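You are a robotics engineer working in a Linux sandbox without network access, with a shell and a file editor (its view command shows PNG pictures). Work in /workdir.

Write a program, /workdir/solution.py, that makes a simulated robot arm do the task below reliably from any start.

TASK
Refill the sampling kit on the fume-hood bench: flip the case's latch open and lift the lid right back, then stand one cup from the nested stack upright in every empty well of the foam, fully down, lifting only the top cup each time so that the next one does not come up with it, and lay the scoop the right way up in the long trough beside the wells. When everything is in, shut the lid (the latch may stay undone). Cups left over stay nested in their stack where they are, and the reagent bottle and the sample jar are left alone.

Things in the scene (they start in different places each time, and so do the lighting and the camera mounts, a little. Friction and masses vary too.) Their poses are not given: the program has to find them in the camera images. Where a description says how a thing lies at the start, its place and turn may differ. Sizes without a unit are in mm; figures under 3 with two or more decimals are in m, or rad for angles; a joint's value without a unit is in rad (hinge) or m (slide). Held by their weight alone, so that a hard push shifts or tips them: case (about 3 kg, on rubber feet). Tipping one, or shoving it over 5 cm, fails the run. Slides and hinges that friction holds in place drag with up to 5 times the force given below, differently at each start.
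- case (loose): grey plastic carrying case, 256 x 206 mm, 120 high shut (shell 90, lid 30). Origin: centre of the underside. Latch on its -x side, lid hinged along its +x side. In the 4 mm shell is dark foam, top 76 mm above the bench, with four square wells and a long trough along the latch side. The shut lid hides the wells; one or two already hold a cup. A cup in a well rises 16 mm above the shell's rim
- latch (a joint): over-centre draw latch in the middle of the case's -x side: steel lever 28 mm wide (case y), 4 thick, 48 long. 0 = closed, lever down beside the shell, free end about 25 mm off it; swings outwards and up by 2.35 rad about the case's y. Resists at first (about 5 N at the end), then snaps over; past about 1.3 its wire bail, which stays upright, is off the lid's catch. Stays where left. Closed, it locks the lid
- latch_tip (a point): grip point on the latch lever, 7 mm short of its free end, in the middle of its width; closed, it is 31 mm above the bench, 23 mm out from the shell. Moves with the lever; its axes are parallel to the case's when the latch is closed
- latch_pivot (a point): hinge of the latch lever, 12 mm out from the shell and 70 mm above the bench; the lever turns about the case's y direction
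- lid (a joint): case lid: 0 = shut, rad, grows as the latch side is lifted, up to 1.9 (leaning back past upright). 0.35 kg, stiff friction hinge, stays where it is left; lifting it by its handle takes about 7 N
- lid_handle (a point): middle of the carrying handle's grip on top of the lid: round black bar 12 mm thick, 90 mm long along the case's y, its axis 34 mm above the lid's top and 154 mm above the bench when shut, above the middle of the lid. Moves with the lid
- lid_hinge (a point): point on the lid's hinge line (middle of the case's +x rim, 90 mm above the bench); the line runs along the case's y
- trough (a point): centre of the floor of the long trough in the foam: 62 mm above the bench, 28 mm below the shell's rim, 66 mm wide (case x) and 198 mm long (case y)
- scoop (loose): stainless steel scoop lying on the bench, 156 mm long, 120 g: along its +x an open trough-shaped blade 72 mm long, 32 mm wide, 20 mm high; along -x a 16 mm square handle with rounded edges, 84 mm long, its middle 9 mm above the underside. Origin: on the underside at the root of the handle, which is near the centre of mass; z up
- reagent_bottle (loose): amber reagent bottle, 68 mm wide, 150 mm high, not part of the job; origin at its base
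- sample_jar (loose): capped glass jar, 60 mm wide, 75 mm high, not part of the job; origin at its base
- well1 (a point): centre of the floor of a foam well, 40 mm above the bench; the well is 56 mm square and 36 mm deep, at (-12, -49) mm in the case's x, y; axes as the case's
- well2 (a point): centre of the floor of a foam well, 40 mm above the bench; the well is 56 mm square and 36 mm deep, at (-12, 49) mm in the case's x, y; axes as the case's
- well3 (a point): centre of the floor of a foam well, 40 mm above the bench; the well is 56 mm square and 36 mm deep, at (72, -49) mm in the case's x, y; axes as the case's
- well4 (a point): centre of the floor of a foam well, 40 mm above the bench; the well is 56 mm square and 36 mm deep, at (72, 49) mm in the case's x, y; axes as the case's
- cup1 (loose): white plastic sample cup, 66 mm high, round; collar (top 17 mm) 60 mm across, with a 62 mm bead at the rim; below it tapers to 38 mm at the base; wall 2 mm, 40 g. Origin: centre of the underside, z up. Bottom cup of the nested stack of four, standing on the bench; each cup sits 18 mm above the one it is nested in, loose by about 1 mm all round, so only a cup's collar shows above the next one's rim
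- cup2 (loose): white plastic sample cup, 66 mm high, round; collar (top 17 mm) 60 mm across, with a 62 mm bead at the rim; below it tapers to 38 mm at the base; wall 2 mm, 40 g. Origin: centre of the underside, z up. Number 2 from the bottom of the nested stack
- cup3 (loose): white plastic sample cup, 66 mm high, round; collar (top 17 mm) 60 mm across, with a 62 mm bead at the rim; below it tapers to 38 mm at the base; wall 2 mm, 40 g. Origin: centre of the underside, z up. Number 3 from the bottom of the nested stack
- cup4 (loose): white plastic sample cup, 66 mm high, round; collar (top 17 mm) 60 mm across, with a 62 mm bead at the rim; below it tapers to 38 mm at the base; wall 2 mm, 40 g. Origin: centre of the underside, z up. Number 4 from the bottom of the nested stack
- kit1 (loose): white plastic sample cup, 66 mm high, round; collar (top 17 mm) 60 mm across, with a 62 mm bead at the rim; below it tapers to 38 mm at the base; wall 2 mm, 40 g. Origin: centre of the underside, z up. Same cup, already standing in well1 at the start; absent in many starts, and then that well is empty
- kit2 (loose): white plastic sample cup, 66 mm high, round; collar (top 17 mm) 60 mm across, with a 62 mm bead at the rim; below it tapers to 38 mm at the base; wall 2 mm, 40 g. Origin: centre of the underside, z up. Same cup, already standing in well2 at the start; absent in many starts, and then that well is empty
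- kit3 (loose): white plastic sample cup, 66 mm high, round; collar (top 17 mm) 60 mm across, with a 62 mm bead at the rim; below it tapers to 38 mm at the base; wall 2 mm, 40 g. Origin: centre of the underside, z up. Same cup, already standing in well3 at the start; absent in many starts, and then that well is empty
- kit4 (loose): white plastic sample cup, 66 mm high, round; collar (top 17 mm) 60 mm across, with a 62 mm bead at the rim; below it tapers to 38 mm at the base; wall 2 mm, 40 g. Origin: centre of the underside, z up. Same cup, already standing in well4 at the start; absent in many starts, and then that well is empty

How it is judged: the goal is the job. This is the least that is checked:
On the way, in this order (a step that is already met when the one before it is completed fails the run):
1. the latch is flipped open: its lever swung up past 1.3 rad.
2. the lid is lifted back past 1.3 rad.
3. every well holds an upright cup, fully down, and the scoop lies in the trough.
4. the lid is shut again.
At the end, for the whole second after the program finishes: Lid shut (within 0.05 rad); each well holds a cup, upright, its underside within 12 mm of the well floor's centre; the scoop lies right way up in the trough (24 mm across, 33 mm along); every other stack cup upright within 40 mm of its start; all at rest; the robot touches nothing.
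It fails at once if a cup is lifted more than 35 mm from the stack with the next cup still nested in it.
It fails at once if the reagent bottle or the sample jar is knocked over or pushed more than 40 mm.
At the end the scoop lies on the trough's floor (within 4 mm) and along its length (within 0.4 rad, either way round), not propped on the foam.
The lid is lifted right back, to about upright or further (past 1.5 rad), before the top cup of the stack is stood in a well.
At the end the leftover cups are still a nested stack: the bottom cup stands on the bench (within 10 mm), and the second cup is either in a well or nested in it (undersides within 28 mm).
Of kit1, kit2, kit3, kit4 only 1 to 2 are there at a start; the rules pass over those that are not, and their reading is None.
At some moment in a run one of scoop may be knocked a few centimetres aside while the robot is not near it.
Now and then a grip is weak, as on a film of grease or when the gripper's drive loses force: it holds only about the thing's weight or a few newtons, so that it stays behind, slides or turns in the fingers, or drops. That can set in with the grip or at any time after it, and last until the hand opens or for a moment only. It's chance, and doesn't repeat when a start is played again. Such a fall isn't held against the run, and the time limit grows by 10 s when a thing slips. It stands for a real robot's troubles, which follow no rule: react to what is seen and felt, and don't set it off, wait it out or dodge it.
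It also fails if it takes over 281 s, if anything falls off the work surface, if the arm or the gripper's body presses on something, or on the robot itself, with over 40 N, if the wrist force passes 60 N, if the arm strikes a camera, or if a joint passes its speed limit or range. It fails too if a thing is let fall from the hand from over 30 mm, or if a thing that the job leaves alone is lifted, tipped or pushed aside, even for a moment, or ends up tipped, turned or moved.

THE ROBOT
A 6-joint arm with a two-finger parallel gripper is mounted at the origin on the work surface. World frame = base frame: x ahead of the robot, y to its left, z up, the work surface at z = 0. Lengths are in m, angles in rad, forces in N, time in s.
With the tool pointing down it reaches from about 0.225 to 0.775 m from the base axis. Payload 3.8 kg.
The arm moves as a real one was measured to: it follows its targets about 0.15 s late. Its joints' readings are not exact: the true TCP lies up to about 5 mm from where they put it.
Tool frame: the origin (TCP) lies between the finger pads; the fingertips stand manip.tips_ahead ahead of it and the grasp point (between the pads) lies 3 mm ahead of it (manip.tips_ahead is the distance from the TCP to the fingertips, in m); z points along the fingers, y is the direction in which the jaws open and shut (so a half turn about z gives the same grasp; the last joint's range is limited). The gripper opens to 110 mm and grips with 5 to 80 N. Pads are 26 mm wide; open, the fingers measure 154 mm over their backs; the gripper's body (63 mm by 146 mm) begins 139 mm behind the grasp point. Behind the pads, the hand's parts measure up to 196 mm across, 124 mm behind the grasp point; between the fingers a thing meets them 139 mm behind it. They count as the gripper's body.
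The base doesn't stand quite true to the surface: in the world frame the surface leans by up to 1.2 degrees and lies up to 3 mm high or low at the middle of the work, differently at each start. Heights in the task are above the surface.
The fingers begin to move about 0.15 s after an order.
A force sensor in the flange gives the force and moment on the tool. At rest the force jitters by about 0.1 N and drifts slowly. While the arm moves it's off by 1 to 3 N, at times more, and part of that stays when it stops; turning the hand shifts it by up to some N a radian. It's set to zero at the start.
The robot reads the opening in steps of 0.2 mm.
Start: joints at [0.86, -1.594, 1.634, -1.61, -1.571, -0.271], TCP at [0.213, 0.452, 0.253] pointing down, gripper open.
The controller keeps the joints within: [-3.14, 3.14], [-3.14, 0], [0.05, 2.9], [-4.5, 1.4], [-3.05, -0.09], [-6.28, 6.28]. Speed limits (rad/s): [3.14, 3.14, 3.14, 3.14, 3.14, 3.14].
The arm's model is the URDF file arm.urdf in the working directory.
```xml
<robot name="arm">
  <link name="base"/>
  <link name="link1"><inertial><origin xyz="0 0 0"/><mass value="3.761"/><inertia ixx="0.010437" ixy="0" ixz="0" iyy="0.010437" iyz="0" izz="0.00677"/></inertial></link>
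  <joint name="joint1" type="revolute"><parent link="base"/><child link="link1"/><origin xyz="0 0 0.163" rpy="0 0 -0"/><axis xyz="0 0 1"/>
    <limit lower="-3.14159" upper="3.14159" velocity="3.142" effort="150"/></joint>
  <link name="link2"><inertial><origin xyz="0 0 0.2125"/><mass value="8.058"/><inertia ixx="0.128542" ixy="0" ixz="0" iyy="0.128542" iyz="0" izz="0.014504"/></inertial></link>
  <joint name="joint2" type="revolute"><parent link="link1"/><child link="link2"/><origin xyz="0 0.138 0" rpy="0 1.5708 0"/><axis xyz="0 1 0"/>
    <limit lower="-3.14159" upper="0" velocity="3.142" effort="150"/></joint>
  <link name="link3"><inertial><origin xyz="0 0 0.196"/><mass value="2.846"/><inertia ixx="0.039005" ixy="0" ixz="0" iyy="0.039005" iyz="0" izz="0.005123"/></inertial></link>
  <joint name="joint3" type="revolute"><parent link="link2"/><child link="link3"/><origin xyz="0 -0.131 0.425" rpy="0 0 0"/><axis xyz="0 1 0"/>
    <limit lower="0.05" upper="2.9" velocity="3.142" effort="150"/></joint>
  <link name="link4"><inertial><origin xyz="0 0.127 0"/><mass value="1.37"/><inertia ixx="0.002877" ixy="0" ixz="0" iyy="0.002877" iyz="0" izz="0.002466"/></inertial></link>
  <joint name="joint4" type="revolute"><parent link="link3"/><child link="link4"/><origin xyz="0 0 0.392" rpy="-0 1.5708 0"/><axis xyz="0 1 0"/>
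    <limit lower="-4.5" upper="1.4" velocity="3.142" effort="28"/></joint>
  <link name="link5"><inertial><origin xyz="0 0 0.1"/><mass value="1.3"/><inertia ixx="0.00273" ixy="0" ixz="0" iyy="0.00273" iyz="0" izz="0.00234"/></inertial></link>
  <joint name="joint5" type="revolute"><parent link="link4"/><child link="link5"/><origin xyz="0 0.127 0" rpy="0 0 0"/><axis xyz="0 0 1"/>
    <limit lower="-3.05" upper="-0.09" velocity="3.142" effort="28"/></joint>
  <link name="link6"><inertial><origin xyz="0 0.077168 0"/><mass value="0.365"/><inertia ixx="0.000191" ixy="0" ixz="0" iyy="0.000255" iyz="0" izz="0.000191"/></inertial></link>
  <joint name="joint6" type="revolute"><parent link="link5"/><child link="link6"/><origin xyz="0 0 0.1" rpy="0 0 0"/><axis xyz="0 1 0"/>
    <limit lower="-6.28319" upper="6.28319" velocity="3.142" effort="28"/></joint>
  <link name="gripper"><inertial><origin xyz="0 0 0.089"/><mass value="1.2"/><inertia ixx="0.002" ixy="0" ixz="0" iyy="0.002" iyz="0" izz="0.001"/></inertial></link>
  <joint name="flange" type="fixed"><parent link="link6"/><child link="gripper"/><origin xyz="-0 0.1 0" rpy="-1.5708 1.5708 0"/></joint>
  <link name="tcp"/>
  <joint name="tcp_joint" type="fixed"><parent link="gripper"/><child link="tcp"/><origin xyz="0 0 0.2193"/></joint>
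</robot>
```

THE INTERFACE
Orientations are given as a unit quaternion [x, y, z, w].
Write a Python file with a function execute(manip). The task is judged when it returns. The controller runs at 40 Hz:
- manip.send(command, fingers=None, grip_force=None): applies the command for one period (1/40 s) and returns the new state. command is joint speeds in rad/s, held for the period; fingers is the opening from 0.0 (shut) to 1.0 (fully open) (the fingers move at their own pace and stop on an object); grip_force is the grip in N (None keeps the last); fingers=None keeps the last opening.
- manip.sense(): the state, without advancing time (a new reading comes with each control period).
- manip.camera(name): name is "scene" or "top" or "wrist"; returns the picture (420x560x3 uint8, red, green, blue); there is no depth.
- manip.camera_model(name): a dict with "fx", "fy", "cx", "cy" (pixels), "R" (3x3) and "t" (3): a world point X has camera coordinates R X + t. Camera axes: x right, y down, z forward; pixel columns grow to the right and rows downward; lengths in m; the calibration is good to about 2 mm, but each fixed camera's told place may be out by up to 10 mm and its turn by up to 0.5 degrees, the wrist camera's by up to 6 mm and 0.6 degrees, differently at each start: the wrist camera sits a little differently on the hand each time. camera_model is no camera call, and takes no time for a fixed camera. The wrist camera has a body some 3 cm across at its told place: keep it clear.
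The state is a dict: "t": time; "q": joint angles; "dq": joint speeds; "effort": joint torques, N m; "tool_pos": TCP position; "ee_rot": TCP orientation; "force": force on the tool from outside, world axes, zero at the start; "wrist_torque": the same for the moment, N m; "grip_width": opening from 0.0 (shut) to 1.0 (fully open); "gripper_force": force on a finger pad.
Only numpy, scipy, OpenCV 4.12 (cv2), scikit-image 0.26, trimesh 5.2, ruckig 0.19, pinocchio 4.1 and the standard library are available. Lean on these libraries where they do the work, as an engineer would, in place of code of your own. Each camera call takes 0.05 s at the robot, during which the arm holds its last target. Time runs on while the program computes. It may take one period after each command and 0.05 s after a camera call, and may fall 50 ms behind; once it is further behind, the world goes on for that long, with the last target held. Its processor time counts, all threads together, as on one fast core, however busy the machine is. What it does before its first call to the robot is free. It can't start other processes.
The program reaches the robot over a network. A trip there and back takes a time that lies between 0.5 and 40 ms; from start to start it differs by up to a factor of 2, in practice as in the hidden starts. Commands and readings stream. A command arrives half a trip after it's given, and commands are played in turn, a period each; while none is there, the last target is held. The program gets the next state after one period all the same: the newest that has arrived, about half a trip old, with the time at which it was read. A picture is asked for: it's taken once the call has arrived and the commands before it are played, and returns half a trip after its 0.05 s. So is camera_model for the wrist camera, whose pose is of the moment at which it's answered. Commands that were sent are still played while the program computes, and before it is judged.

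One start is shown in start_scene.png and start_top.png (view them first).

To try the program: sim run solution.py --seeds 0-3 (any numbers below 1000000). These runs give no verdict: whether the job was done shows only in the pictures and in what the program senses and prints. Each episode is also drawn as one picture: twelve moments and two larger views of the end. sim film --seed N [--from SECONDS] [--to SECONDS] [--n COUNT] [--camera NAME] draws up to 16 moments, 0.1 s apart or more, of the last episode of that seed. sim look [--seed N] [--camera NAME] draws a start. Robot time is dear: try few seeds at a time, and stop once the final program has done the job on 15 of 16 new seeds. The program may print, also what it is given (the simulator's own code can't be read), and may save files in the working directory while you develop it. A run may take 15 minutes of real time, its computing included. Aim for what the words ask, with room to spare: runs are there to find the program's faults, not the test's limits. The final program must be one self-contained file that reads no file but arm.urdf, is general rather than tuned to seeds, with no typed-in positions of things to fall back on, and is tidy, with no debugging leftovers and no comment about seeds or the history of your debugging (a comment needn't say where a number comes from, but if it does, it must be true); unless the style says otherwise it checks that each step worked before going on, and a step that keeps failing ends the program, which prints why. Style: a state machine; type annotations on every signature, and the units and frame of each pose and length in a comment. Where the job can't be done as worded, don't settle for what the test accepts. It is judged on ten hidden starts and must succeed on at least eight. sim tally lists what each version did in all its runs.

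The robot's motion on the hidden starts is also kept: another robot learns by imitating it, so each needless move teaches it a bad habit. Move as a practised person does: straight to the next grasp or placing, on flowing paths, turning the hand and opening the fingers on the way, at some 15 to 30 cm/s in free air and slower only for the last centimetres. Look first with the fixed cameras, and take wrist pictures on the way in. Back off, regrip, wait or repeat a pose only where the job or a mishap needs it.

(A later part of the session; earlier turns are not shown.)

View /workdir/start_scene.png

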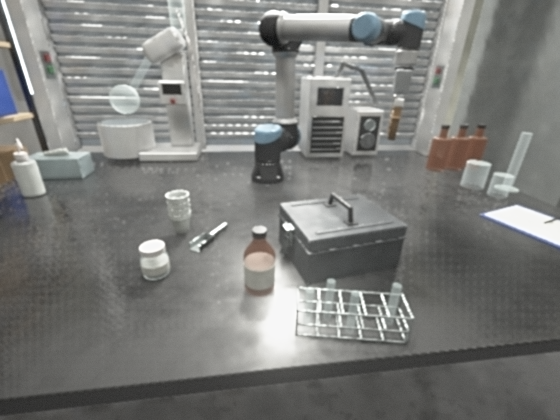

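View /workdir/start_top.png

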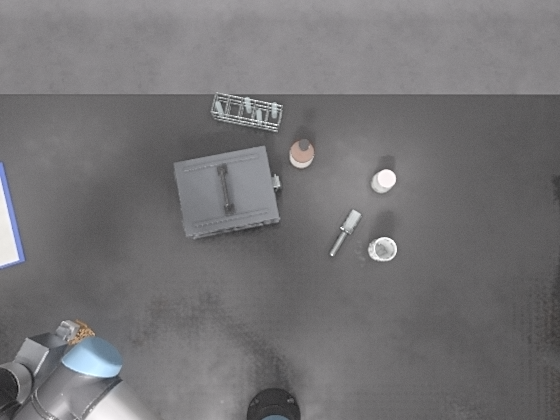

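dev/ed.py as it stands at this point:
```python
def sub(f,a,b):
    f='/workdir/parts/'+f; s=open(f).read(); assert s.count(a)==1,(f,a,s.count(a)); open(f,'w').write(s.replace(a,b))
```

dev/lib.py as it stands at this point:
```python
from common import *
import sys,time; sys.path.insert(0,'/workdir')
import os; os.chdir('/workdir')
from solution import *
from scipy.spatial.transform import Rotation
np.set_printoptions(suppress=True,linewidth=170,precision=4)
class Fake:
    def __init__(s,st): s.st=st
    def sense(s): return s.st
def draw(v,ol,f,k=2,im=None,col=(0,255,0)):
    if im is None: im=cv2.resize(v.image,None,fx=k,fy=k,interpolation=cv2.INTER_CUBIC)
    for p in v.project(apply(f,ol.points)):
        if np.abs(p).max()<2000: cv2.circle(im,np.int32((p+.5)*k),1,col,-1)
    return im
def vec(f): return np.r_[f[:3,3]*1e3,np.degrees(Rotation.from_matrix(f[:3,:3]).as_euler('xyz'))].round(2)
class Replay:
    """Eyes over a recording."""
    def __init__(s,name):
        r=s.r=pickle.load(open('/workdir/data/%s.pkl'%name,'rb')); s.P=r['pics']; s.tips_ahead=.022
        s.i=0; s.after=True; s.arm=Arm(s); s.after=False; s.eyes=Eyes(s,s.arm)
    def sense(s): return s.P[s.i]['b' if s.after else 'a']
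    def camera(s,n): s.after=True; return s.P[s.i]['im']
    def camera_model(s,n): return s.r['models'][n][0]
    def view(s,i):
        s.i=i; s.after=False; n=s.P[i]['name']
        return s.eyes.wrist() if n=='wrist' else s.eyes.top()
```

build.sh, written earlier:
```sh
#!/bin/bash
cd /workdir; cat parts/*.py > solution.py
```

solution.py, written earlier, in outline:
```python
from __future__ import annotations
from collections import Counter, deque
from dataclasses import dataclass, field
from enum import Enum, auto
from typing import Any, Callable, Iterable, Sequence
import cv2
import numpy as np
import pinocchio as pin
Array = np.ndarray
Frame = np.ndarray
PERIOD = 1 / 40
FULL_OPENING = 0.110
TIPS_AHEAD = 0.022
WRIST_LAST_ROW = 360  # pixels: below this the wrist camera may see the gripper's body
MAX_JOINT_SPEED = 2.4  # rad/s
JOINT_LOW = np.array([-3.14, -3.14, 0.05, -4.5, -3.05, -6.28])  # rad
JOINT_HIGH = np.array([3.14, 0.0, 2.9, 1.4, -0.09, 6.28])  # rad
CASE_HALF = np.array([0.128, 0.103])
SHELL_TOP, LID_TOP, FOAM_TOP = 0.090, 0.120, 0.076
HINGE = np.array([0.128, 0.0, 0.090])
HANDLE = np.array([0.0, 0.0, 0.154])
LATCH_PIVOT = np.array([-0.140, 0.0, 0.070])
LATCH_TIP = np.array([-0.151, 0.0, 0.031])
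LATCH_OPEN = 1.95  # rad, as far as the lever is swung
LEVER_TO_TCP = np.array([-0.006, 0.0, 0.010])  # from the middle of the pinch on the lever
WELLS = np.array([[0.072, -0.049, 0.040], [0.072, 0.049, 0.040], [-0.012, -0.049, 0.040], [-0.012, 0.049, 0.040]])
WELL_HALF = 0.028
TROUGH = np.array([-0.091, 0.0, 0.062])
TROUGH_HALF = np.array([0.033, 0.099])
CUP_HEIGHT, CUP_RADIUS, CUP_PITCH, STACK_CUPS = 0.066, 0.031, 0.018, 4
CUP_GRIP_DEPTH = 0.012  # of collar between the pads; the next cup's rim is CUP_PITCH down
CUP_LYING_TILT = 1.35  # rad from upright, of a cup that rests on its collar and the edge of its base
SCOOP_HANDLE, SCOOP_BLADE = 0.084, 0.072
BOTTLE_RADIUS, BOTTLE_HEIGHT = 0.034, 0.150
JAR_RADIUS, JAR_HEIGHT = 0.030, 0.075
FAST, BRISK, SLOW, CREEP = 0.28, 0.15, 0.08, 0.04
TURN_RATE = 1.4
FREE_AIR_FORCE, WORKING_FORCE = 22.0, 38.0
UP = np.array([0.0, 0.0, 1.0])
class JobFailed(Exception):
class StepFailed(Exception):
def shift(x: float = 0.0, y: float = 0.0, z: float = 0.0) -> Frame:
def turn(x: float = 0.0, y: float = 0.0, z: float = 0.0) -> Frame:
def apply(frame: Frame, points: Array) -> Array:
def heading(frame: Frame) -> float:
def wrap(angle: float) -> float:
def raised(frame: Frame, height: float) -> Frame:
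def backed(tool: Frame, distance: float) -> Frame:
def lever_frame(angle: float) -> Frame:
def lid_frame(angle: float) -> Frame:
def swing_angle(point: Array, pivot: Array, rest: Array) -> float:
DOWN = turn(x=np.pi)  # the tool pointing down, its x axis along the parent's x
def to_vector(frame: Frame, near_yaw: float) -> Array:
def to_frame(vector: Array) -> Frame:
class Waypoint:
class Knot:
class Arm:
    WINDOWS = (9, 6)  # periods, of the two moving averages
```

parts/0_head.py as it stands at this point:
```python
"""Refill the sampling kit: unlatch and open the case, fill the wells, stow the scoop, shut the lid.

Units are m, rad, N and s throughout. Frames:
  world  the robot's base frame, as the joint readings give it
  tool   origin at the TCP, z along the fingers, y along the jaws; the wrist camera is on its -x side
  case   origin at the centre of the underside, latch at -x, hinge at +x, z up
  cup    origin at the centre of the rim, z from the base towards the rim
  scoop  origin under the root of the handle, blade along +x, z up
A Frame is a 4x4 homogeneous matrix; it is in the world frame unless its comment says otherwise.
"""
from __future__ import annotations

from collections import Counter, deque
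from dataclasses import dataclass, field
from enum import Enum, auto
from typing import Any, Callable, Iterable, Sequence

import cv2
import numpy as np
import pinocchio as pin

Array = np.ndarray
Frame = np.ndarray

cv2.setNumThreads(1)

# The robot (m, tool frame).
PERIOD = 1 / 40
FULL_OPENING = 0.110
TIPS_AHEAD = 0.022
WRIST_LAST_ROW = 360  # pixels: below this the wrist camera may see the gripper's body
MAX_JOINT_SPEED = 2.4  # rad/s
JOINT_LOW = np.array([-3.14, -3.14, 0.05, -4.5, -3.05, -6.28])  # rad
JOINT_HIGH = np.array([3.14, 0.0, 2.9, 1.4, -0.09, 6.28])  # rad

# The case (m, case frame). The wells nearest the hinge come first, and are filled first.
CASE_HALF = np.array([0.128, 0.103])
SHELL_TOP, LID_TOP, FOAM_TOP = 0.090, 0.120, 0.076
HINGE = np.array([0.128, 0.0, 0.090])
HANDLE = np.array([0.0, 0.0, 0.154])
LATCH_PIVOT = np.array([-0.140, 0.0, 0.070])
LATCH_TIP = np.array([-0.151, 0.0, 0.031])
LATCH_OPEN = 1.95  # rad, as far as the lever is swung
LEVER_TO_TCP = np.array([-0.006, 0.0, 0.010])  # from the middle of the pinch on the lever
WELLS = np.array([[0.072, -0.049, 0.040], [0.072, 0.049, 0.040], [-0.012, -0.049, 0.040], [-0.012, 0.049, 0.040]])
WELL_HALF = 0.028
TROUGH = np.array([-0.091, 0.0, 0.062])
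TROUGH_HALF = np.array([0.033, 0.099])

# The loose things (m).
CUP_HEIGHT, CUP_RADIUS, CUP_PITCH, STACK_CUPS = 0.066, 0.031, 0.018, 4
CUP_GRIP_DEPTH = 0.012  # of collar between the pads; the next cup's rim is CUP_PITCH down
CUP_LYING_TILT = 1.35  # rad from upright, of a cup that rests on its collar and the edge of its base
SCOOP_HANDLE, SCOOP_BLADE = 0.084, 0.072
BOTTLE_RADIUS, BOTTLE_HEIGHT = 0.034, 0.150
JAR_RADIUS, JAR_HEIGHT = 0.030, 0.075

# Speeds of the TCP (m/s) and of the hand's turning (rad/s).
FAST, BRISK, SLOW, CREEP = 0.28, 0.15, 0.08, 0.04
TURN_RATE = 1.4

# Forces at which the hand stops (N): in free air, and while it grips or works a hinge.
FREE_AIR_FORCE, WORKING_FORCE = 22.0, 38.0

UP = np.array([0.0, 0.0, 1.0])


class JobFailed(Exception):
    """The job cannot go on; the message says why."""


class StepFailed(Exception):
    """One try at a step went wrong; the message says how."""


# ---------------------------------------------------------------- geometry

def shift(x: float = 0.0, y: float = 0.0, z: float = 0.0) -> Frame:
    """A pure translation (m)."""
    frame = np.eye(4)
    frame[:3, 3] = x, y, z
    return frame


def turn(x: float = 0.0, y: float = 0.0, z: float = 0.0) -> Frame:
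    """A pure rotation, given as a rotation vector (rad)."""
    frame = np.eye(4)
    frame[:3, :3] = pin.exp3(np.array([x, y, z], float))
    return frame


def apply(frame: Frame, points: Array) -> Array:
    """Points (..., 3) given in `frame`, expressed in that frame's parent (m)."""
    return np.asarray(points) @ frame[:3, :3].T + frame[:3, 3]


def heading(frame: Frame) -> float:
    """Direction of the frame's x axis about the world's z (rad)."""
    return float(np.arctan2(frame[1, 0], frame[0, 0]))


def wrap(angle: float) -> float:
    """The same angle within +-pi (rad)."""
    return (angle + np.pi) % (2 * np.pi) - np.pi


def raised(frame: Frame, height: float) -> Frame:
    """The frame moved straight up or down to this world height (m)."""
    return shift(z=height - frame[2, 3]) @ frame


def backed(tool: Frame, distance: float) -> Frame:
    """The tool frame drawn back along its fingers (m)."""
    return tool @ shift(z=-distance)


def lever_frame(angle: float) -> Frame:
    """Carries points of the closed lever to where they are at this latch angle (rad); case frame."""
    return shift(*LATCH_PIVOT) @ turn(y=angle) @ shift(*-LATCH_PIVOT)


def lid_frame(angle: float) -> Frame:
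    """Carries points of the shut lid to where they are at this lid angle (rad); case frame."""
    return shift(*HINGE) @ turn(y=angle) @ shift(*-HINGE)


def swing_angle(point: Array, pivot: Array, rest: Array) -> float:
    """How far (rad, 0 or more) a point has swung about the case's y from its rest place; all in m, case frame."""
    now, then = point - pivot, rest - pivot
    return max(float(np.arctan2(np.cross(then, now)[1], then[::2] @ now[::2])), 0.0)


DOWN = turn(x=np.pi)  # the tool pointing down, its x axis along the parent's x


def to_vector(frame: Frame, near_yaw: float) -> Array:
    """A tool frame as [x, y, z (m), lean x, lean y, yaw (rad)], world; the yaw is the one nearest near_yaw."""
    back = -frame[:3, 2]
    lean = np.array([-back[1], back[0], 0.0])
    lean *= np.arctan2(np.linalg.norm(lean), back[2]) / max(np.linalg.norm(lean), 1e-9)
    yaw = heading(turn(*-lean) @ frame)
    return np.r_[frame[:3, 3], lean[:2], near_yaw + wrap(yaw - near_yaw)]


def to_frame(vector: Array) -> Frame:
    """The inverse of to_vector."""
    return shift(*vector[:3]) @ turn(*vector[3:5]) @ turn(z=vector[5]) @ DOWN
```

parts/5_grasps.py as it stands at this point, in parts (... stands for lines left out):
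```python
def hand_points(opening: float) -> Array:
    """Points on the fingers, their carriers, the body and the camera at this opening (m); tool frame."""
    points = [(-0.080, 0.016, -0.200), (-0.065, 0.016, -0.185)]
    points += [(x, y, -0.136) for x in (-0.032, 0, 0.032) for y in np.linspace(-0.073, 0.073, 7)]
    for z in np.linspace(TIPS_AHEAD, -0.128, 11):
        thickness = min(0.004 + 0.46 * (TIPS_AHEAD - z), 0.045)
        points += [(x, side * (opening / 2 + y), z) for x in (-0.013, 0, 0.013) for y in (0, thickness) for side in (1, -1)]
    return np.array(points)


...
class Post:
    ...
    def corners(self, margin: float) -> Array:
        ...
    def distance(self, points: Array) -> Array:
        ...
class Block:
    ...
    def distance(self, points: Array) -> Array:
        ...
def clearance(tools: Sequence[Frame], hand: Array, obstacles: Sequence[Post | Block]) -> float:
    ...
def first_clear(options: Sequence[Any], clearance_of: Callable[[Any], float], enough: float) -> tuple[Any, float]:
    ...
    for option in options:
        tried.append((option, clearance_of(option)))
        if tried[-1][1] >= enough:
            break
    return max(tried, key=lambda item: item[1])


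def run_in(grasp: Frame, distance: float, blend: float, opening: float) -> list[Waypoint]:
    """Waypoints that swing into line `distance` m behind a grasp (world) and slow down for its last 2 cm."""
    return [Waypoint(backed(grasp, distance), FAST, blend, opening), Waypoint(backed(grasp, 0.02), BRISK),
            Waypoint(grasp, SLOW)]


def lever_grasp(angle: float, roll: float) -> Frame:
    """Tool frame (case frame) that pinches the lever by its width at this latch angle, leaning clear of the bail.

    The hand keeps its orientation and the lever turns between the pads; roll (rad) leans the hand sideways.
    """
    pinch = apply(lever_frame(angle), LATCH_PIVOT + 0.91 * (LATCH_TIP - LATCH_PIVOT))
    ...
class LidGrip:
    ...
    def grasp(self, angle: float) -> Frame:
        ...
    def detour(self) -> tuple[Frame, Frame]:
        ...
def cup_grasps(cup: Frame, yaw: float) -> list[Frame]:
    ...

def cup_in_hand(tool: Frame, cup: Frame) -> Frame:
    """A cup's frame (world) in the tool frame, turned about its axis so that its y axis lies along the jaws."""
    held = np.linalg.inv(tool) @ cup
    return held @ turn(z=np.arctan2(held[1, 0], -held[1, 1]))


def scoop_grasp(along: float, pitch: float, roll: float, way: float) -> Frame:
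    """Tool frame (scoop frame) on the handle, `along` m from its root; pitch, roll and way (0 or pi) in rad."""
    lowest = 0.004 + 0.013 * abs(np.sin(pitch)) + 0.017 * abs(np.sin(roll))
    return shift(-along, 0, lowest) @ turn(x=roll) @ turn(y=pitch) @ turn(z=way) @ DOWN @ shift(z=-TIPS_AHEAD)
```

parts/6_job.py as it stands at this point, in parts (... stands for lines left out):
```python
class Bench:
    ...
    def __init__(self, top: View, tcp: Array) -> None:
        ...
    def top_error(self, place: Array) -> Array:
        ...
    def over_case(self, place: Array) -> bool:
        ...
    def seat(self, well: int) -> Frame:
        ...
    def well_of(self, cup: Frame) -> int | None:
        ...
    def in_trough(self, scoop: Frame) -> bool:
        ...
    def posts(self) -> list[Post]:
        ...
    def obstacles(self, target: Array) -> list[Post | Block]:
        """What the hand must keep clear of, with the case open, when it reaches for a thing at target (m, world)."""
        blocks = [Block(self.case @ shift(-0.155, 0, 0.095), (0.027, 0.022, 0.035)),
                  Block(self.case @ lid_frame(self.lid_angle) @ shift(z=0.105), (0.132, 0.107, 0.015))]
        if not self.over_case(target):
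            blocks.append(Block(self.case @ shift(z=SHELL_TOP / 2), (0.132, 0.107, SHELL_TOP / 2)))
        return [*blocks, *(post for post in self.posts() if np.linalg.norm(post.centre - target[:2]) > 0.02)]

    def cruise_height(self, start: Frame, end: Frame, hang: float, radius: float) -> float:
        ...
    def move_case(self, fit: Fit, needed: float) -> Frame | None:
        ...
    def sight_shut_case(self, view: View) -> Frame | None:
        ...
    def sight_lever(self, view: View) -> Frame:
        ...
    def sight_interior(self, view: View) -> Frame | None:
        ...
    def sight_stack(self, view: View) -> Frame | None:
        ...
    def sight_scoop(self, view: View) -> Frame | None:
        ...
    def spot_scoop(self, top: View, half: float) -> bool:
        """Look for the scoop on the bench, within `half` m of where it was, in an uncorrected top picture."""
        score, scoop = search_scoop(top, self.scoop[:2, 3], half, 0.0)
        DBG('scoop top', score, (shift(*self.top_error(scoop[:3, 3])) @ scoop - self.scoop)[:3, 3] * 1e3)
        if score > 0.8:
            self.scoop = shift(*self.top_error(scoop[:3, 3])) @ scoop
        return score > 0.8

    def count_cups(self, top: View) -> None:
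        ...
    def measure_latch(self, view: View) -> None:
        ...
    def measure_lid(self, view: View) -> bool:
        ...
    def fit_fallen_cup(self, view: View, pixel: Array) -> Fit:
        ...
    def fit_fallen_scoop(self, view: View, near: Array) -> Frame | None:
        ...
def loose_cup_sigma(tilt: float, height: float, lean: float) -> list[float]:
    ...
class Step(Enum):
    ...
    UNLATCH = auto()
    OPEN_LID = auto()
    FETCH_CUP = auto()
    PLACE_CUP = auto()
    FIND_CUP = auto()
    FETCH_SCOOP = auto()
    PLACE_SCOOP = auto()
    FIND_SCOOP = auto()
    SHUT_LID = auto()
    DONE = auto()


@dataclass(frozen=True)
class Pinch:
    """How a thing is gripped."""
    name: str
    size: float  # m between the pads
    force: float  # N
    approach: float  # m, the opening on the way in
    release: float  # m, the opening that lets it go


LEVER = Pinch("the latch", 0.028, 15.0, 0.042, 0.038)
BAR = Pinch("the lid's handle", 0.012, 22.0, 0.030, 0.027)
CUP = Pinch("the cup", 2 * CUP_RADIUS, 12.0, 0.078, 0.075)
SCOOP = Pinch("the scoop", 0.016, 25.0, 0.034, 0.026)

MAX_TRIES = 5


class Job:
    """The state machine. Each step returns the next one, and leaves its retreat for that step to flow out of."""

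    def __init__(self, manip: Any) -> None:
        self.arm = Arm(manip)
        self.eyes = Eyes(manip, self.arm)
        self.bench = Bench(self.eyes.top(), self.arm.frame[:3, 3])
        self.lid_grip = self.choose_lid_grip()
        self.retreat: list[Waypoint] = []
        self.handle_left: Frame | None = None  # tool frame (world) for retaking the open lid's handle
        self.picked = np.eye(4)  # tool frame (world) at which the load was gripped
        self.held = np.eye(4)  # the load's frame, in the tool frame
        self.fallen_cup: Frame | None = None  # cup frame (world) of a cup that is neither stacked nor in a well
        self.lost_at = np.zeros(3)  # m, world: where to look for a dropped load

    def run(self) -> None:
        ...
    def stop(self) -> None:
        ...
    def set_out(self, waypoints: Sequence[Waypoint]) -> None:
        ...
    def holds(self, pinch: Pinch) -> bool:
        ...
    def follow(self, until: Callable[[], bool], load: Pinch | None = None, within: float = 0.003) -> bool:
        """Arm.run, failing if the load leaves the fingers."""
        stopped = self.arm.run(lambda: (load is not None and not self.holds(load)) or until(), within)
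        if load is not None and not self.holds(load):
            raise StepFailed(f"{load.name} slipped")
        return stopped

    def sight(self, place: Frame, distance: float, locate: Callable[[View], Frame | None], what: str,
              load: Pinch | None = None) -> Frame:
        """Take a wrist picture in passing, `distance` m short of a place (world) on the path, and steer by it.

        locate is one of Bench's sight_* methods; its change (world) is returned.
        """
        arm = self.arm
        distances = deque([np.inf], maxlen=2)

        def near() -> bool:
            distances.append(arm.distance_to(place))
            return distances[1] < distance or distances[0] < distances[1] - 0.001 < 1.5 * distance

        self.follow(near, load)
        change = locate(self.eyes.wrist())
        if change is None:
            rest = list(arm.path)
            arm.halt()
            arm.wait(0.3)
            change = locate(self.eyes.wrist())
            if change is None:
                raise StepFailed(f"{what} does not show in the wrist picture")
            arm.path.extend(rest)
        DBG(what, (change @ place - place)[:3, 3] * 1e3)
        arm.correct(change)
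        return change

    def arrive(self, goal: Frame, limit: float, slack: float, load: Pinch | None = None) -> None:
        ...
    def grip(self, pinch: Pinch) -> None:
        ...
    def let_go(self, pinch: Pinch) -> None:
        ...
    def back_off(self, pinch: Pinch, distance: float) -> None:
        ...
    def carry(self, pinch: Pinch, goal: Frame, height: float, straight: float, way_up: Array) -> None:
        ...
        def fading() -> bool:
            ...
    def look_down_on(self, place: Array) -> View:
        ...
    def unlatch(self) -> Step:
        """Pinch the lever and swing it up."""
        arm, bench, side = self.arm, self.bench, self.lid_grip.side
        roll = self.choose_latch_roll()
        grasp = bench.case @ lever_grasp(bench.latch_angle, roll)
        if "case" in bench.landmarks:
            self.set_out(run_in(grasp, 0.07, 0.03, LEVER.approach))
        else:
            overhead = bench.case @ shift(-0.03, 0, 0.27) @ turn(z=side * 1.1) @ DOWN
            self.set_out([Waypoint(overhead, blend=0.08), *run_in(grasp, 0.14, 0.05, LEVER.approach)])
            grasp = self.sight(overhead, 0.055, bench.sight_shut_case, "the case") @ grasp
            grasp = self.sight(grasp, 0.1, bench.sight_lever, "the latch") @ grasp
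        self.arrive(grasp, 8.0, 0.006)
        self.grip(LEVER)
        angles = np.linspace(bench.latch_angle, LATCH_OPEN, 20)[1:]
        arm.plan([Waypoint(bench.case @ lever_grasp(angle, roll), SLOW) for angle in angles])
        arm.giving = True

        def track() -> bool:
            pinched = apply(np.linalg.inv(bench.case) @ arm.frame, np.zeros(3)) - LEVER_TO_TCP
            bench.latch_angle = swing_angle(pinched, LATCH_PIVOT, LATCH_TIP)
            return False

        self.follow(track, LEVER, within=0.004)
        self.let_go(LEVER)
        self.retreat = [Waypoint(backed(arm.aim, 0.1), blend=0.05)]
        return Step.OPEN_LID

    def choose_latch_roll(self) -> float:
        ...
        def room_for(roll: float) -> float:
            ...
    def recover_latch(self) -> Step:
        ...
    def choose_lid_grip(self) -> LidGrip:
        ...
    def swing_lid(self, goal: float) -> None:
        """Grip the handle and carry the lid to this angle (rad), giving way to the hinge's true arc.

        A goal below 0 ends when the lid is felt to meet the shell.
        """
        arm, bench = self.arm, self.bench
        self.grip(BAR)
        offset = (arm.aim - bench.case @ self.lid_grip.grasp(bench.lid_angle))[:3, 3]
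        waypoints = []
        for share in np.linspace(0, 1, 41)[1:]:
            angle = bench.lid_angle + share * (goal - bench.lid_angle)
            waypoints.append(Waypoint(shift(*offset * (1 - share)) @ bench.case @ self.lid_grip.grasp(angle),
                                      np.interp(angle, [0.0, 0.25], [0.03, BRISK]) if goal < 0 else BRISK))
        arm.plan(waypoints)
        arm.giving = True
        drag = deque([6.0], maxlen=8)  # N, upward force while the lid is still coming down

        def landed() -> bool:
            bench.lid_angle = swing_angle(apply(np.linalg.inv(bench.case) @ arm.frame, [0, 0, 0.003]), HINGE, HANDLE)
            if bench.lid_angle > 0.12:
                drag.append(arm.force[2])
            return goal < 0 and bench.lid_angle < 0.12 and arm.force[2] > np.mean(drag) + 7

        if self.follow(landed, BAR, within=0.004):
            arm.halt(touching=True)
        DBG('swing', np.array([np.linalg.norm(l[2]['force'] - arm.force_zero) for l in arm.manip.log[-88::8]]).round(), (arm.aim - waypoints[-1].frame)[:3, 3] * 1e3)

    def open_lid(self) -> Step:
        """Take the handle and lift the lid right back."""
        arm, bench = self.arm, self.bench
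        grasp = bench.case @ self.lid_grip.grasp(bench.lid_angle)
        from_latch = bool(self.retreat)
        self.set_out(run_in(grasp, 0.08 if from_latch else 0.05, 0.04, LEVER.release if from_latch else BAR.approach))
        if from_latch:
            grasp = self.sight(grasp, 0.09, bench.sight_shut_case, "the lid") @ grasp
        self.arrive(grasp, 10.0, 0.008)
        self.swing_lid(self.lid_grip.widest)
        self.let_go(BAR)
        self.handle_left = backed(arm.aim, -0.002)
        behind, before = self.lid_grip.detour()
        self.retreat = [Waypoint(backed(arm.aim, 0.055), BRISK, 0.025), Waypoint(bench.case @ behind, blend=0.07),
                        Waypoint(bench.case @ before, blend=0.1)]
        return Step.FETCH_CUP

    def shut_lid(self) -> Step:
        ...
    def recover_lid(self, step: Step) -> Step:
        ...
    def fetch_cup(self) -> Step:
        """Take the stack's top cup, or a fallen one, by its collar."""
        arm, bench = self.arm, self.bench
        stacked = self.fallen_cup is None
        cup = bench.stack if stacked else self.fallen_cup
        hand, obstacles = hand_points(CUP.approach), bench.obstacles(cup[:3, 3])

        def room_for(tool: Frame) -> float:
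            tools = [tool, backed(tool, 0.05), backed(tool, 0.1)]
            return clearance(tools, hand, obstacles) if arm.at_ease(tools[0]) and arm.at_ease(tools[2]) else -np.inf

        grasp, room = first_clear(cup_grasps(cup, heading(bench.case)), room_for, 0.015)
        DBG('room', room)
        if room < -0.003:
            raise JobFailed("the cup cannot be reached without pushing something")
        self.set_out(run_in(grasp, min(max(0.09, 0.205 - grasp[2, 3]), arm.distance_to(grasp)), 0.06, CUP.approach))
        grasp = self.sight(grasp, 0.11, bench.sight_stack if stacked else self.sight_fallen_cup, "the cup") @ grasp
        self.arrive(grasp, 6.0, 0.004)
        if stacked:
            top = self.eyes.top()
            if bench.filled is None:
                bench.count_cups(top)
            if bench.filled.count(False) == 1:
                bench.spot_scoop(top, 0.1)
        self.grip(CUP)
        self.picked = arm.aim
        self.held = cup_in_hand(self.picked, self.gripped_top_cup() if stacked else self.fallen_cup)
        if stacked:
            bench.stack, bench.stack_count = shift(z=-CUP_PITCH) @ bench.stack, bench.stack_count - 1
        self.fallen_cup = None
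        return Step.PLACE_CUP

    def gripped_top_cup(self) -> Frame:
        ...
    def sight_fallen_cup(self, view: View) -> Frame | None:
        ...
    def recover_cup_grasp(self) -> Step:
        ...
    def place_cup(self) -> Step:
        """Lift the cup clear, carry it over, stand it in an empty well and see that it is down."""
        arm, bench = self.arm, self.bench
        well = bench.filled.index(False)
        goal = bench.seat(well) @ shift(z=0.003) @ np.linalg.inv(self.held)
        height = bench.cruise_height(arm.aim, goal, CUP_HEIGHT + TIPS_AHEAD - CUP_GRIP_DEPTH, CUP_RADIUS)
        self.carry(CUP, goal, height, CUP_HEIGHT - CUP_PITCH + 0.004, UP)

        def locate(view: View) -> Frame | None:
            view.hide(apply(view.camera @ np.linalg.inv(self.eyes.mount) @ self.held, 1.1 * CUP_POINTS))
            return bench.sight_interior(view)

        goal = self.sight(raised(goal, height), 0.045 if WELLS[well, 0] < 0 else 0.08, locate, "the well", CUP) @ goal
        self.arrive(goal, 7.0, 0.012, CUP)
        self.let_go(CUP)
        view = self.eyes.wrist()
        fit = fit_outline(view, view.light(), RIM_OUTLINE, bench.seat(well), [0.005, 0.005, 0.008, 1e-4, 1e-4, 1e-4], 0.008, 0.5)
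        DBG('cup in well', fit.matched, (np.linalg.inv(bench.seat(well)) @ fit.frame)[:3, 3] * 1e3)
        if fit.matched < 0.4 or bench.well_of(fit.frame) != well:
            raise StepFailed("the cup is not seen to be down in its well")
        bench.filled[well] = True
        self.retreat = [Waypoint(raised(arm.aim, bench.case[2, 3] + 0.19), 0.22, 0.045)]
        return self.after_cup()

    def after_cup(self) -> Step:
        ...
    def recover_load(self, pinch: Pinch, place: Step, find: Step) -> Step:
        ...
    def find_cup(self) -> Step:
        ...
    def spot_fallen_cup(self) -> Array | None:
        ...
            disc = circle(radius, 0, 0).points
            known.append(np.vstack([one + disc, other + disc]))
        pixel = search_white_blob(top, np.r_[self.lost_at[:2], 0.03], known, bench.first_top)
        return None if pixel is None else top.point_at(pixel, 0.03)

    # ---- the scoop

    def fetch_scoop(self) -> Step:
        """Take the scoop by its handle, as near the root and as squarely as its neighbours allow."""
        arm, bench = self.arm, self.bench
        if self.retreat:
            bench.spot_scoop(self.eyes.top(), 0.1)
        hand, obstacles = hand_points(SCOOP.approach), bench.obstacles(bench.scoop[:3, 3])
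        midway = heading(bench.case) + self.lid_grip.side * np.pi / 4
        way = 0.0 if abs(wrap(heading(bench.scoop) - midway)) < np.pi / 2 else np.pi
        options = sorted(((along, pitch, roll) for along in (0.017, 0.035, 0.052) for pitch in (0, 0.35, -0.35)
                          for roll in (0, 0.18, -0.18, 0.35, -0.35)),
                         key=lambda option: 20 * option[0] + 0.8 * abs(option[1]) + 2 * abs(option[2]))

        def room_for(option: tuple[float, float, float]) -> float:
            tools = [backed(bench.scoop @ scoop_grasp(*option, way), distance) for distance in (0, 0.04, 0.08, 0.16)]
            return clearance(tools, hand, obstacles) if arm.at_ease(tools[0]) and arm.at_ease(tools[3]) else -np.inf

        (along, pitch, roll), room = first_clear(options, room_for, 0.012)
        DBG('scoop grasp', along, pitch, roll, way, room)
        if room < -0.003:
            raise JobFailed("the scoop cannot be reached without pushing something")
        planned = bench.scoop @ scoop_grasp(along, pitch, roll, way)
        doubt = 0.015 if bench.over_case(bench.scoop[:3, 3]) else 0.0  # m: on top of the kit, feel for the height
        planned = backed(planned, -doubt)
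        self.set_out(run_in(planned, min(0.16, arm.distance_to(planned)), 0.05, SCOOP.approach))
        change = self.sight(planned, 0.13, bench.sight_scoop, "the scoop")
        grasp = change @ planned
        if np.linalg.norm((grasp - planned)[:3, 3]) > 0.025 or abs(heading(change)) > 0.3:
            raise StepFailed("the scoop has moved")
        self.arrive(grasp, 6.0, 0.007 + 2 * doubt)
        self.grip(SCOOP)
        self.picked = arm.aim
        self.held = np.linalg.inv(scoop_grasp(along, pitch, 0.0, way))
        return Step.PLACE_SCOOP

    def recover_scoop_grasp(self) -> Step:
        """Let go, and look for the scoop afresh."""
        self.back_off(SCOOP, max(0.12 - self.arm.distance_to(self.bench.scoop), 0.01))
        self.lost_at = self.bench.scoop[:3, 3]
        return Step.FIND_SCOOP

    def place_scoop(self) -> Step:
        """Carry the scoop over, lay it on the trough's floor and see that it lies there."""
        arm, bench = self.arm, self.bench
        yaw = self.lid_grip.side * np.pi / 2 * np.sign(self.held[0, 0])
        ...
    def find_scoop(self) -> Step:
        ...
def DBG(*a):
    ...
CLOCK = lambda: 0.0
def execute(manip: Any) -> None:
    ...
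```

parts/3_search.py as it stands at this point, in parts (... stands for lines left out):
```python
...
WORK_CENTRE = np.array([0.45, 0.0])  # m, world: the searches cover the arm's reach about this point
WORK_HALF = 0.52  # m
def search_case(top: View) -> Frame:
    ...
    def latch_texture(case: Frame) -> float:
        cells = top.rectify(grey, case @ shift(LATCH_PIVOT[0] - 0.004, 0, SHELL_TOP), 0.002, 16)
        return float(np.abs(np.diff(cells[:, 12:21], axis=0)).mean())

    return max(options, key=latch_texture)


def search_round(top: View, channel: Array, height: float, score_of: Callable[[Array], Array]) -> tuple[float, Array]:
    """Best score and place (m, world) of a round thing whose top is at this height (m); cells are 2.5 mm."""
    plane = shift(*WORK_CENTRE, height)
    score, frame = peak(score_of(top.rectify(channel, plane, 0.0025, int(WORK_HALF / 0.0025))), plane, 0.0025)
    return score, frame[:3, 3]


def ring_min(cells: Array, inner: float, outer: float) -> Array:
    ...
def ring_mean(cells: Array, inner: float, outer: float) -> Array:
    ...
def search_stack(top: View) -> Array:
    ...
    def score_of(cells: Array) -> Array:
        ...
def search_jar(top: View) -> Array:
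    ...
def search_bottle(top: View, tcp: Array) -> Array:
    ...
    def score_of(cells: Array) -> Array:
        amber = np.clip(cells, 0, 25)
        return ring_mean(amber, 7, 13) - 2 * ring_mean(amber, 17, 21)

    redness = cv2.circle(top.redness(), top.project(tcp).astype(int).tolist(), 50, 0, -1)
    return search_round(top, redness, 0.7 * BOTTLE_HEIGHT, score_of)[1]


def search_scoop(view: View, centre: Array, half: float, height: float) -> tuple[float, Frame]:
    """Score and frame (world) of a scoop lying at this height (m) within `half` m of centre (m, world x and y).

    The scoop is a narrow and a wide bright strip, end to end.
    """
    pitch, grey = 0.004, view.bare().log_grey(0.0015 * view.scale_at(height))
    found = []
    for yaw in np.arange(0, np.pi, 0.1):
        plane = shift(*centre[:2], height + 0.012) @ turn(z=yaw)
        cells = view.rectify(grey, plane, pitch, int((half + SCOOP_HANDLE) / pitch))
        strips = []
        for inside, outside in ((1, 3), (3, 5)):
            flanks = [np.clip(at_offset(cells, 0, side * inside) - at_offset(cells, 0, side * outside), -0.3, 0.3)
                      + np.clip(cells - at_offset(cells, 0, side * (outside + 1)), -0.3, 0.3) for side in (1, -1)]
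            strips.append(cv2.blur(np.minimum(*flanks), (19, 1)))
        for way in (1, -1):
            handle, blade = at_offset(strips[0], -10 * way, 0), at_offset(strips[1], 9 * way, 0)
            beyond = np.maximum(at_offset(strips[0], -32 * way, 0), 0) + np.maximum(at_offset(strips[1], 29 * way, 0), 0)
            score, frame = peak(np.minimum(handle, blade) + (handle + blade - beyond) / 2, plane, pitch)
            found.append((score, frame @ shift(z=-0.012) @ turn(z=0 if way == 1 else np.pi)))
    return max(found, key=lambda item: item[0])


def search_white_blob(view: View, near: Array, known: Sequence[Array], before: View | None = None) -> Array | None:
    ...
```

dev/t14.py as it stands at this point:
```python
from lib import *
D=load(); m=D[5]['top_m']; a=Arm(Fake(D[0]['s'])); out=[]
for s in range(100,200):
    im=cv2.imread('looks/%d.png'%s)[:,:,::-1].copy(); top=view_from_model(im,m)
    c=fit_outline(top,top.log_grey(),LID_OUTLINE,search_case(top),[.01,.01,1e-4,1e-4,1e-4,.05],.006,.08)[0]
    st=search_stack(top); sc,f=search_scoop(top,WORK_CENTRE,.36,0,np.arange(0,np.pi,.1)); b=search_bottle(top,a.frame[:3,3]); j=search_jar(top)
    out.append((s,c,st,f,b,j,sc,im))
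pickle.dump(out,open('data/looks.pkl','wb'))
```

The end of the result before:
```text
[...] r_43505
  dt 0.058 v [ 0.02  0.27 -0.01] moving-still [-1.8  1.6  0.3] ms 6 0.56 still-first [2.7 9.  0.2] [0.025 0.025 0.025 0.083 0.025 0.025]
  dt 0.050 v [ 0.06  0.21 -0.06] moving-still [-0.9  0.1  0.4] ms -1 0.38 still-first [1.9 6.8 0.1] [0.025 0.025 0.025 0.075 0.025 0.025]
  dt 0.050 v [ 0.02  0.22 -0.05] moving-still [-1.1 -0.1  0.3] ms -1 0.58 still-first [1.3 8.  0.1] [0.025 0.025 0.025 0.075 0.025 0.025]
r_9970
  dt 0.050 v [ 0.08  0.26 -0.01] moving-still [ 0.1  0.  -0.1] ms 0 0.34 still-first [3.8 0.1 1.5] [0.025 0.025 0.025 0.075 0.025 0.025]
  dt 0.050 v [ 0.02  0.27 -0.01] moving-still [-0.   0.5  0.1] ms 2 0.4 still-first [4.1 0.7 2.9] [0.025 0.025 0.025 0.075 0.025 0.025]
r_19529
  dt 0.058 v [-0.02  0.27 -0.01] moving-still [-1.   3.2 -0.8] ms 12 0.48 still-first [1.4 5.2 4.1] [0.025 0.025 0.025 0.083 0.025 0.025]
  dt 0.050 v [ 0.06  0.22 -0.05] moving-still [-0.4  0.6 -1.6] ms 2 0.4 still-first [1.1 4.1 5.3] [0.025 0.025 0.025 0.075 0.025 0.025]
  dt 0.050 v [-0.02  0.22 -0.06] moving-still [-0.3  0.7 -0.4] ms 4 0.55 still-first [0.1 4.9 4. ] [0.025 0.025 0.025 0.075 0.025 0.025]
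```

```bash
cd /workdir/dev; python3 - <<'E'
from ed import sub
sub('0_head.py','dataclass, field','dataclass, field, replace')
sub('5_grasps.py','''def scoop_grasp(along: float, pitch: float, roll: float, way: float) -> Frame:
    """Tool frame (scoop frame) on the handle, `along` m from its root; pitch, roll and way (0 or pi) in rad."""
    lowest = 0.004 + 0.013 * abs(np.sin(pitch)) + 0.017 * abs(np.sin(roll))
    return shift(-along, 0, lowest) @ turn(x=roll) @ turn(y=pitch) @ turn(z=way) @ DOWN @ shift(z=-TIPS_AHEAD)
''','''@dataclass(frozen=True)
class ScoopGrip:
    """How the hand holds the scoop's handle."""
    along: float  # m from the handle's root
    pitch: float  # rad, lean of the hand along the scoop
    roll: float  # rad, lean of the hand across the scoop

    @property
    def opening(self) -> float:
        """The opening (m) on the way in: a hand that leans sideways opens less, to get its upper finger low."""
        return 0.028 if self.roll else 0.034

    @property
    def awkwardness(self) -> float:
        """How far this is from a square grip at the centre of mass."""
        return 15 * self.along + abs(self.pitch) + 2 * abs(self.roll) + 10 * abs(self.pitch * self.roll)

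    def grasp(self, way: float) -> Frame:
        """Tool frame (scoop frame) with its lowest corner just off the bench; way (rad) is 0 or pi."""
        lowest = 0.013 * abs(np.sin(self.pitch)) + (self.opening / 2 + 0.002) * abs(np.sin(self.roll))
        return (shift(-self.along, 0, max(lowest + 0.0005, 0.004)) @ turn(x=self.roll) @ turn(y=self.pitch)
                @ turn(z=way) @ DOWN @ shift(z=-TIPS_AHEAD))


SCOOP_GRIPS = sorted((ScoopGrip(along, pitch, roll) for along in (0.017, 0.033, 0.049, 0.064)
                      for pitch in (0, 0.2, -0.2, 0.35, -0.35) for roll in (0, 0.15, -0.15, 0.28, -0.28, 0.4, -0.4)
                      if abs(pitch) + abs(roll) < 0.65), key=lambda grip: grip.awkwardness)
''')
sub('5_grasps.py','''def run_in(grasp: Frame, distance: float, blend: float, opening: float) -> list[Waypoint]:
    """Waypoints that swing into line `distance` m behind a grasp (world) and slow down for its last 2 cm."""
    return [Waypoint(backed(grasp, distance), FAST, blend, opening), Waypoint(backed(grasp, 0.02), BRISK),
            Waypoint(grasp, SLOW)]


''','')
sub('6_job.py','''        blocks = [Block(self.case @ shift(-0.155, 0, 0.095), (0.027, 0.022, 0.035)),
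                  Block(self.case @ lid_frame(self.lid_angle) @ shift(z=0.105), (0.132, 0.107, 0.015))]''','''        bail = Block(self.case @ shift(-0.141, 0, 0.095), (0.013, 0.022, 0.033))
        lever = Block(self.case @ lever_frame(self.latch_angle) @ shift(-0.147, 0, 0.046), (0.010, 0.015, 0.025))
        blocks = [bail, lever, Block(self.case @ lid_frame(self.lid_angle) @ shift(z=0.105), (0.132, 0.107, 0.015))]''')
sub('5_grasps.py','''for x in (-0.013, 0, 0.013) for y in (0, thickness) for side in (1, -1)]''','''for x in (-0.013, 0, 0.013) for side in (1, -1)
                   for y in (0, thickness / 2, thickness)]''')
s=open('../parts/6_job.py').read()
a=s.index('    def sight(self'); b=s.index('        change = locate(self.eyes.wrist())')
s=s[:a]+'''    def run_in(self, grasp: Frame, distance: float, blend: float, opening: float) -> list[Waypoint]:
        """Waypoints that swing into line `distance` m behind a grasp (world) and slow down for its last 2 cm."""
        x, y, z = apply(np.linalg.inv(grasp), self.arm.aim[:3, 3])
        if not self.retreat and np.hypot(x, y) < 0.02:
            distance = np.clip(-z, 0.03, distance)
        return [Waypoint(backed(grasp, distance), FAST, blend, opening), Waypoint(backed(grasp, 0.02), BRISK),
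                Waypoint(grasp, SLOW)]

    def passing(self, place: Frame, distance: float) -> Callable[[], bool]:
        """A test for the TCP being within `distance` m of a place (world), or as near as its path comes."""
        distances = deque([np.inf], maxlen=2)

        def test() -> bool:
            distances.append(self.arm.distance_to(place))
            return distances[1] < distance or distances[0] < distances[1] - 0.001 < 1.5 * distance

        return test

    def closing_in(self, grasp: Frame, distance: float) -> Callable[[], bool]:
        """A test for the TCP being within `distance` m of a grasp (world), and more behind it than beside it."""
        def test() -> bool:
            x, y, z = apply(np.linalg.inv(grasp), self.arm.frame[:3, 3])
            return np.hypot(x, y) < -z and np.linalg.norm([x, y, z]) < distance

        return test

    def sight(self, ready: Callable[[], bool], locate: Callable[[View], Frame | None], what: str,
              load: Pinch | None = None) -> Frame:
        """Take a wrist picture on the way, as soon as `ready` holds, and steer by it.

        locate is one of Bench's sight_* methods; its change (world) is returned.
        """
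        arm = self.arm
        self.follow(ready, load)
'''+s[b:]
s=s.replace("DBG(what, (change @ place - place)[:3, 3] * 1e3)","DBG(what, (change @ arm.aim - arm.aim)[:3, 3] * 1e3)")
import re
s=re.sub(r'(?<![\w.])(?<!def )run_in\(','self.run_in(',s)
s=s.replace('self.sight(overhead, 0.055,','self.sight(self.passing(overhead, 0.055),').replace('self.sight(grasp, 0.1,','self.sight(self.closing_in(grasp, 0.1),').replace('self.sight(grasp, 0.09,','self.sight(self.closing_in(grasp, 0.09),')
s=s.replace('''        grasp = self.sight(grasp, 0.11, bench.sight_stack if stacked else self.sight_fallen_cup, "the cup") @ grasp''','''        locate = bench.sight_stack if stacked else self.sight_fallen_cup
        grasp = self.sight(self.closing_in(grasp, 0.115), locate, "the cup") @ grasp''')
s=s.replace('''        goal = self.sight(raised(goal, height), 0.045 if WELLS[well, 0] < 0 else 0.08, locate, "the well", CUP) @ goal''','''        over_wells = self.passing(raised(goal, height), 0.045 if WELLS[well, 0] < 0 else 0.08)
        goal = self.sight(over_wells, locate, "the well", CUP) @ goal''')
s=s.replace("min(max(0.09, 0.205 - grasp[2, 3]), arm.distance_to(grasp))","max(0.09, 0.205 - grasp[2, 3])")
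a=s.index('    def fetch_scoop('); b=s.index('    def recover_scoop_grasp')
s=s[:a]+'''    def fetch_scoop(self) -> Step:
        """Take the scoop by its handle, as near the root and as squarely as its neighbours allow."""
        arm, bench = self.arm, self.bench
        if self.retreat:
            bench.spot_scoop(self.eyes.top(), 0.08)
        midway = heading(bench.case) + self.lid_grip.side * np.pi / 4
        way = 0.0 if abs(wrap(heading(bench.scoop) - midway)) < np.pi / 2 else np.pi
        grip = self.choose_scoop_grip(way)
        doubt = 0.015 if bench.over_case(bench.scoop[:3, 3]) else 0.0  # m: on top of the kit, feel for the height
        planned = backed(bench.scoop @ grip.grasp(way), -doubt)
        self.set_out(self.run_in(planned, 0.16, 0.05, grip.opening))
        change = self.sight(self.closing_in(planned, 0.13), bench.sight_scoop, "the scoop")
        grasp = change @ planned
        if np.linalg.norm((grasp - planned)[:3, 3]) > 0.025 or abs(heading(change)) > 0.3:
            raise StepFailed("the scoop has moved")
        self.arrive(grasp, 5.0, 0.007 + 2 * doubt)
        self.grip(SCOOP)
        self.picked = arm.aim
        self.held = np.linalg.inv(replace(grip, roll=0.0).grasp(way))
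        return Step.PLACE_SCOOP

    def choose_scoop_grip(self, way: float) -> ScoopGrip:
        """The least awkward grip with room for the hand, which points along the scoop (way 0) or against it (pi)."""
        scoop, obstacles = self.bench.scoop, self.bench.obstacles(self.bench.scoop[:3, 3])
        hands = {opening: hand_points(opening) for opening in {grip.opening for grip in SCOOP_GRIPS}}

        def room_for(grip: ScoopGrip) -> float:
            grasp = scoop @ grip.grasp(way)
            tools = [backed(grasp, distance) for distance in (0, 0.008, 0.05, 0.1, 0.16)]
            room = clearance(tools, hands[grip.opening], obstacles)
            return room if room < -0.003 or (self.arm.at_ease(tools[0]) and self.arm.at_ease(tools[-1])) else -np.inf

        grip, room = first_clear(SCOOP_GRIPS, room_for, 0.010)
        DBG('scoop grasp', grip, way, room)
        if room < -0.003:
            raise JobFailed("the scoop cannot be reached without pushing something")
        return grip

'''+s[b:]
open('../parts/6_job.py','w').write(s)
sub('6_job.py','''        self.grip(LEVER)
''','''        pinch = replace(LEVER, size=LEVER.size + 0.012 * abs(roll))
        self.grip(pinch)
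''')
sub('6_job.py','self.follow(track, LEVER, within=0.004)','self.follow(track, pinch, within=0.004)')
sub('6_job.py','''        self.let_go(LEVER)
        self.retreat''','''        self.let_go(LEVER)
        self.retreat''')
sub('6_job.py','np.mean(drag) + 7','np.mean(drag) + 6')
sub('6_job.py','[0.03, BRISK]','[0.025, BRISK]')
sub('6_job.py','''        score, scoop = search_scoop(top, self.scoop[:2, 3], half, 0.0)
''','''        undo = shift(*-self.top_error(self.case[:3, 3]))
        kit = apply(undo @ self.case, rectangle((0, 0, SHELL_TOP), CASE_HALF, 0).points)
        score, scoop = search_scoop(top, self.scoop[:2, 3], half, 0.0, kit)
''')
sub('6_job.py','''        if score > 0.8:
''','''        if score > 0.7:
''')
sub('6_job.py','return score > 0.8','return score > 0.7')
sub('6_job.py','bench.spot_scoop(top, 0.1)','bench.spot_scoop(top, 0.08)')
sub('3_search.py','''height: float) -> tuple[float, Frame]:
    """Score and''','''height: float,
                 ignore: Array | None = None) -> tuple[float, Frame]:
    """Score and''')
sub('3_search.py','''end to end.
''','''end to end. The hull of the points `ignore` (m, world) is left out.
''')
sub('3_search.py','''view.scale_at(height))
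''','''view.scale_at(height))
    if ignore is not None:
        cv2.fillConvexPoly(grey, cv2.convexHull(view.project(ignore).astype(np.int32)), float(np.median(grey)))
''')
E
../build.sh; cat > t18.py <<'E'
from lib import *
import solution; solution.DBG=lambda *a:None
from collections import Counter
O=pickle.load(open('data/looks.pkl','rb')); D=load(); a=Arm(Fake(D[0]['s'])); C=Counter(); rng=np.random.default_rng(0)
for s,c,st,f,b,j,sc,im in O:
    J=Job.__new__(Job); B=J.bench=Bench.__new__(Bench); J.arm=a
    B.case=c;B.stack=shift(st[0],st[1],.084);B.scoop=f;B.bottle=b;B.jar=j;B.landmarks={};B.filled=[True]*4;B.latch_angle=1.95;B.lid_angle=1.8
    a.target=np.array(D[0]['s']['q']); g=J.lid_grip=J.choose_lid_grip(); C[g.widest]+=1
    a.target=a.inverse(c@shift(0,0,.12)@DOWN)
    way=0.0 if abs(wrap(heading(f)-heading(c)-np.pi/4))<np.pi/2 else np.pi
    out=[]; solution.DBG=lambda *x:out.append(x); t=time.time()
    try: G=J.choose_scoop_grip(way)
    except JobFailed as e: print(s,e)
    solution.DBG=lambda *a:None
    if G!=SCOOP_GRIPS[0]: print(s,G,round(out[0][3]*1e3),round(time.time()-t,2))
print(C)
E
python3 t18.py
```

```text
100 ScoopGrip(along=0.017, pitch=-0.2, roll=0) 10 0.02
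103 ScoopGrip(along=0.017, pitch=0, roll=-0.15) 14 0.04
108 ScoopGrip(along=0.017, pitch=0, roll=-0.15) 25 0.04
115 ScoopGrip(along=0.064, pitch=0, roll=0.28) 16 0.23
117 ScoopGrip(along=0.017, pitch=-0.2, roll=0) 19 0.02
118 ScoopGrip(along=0.017, pitch=0.2, roll=0) 14 0.01
139 ScoopGrip(along=0.017, pitch=0, roll=0.15) 14 0.03
141 ScoopGrip(along=0.017, pitch=0, roll=-0.28) 15 0.07
143 ScoopGrip(along=0.017, pitch=0, roll=-0.15) 11 0.03
147 ScoopGrip(along=0.017, pitch=0.2, roll=0) 12 0.01
154 ScoopGrip(along=0.017, pitch=-0.2, roll=0) 23 0.02
155 ScoopGrip(along=0.017, pitch=0, roll=-0.15) 21 0.04
156 ScoopGrip(along=0.017, pitch=0, roll=0.15) 13 0.03
158 ScoopGrip(along=0.017, pitch=0.2, roll=0.28) 13 0.29
162 ScoopGrip(along=0.017, pitch=0.35, roll=0) 16 0.04
171 ScoopGrip(along=0.017, pitch=0.2, roll=0) 12 0.02
174 ScoopGrip(along=0.017, pitch=0.2, roll=0.4) 11 0.41
175 ScoopGrip(along=0.017, pitch=0.2, roll=0) 11 0.02
176 ScoopGrip(along=0.017, pitch=0.2, roll=0) 14 0.02
178 ScoopGrip(along=0.017, pitch=0.35, roll=0) 14 0.04
181 ScoopGrip(along=0.017, pitch=0, roll=0.15) 21 0.04
185 ScoopGrip(along=0.017, pitch=-0.2, roll=0) 24 0.02
197 ScoopGrip(along=0.017, pitch=-0.2, roll=0) 20 0.02
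Counter({1.8: 88, 1.72: 12})
```

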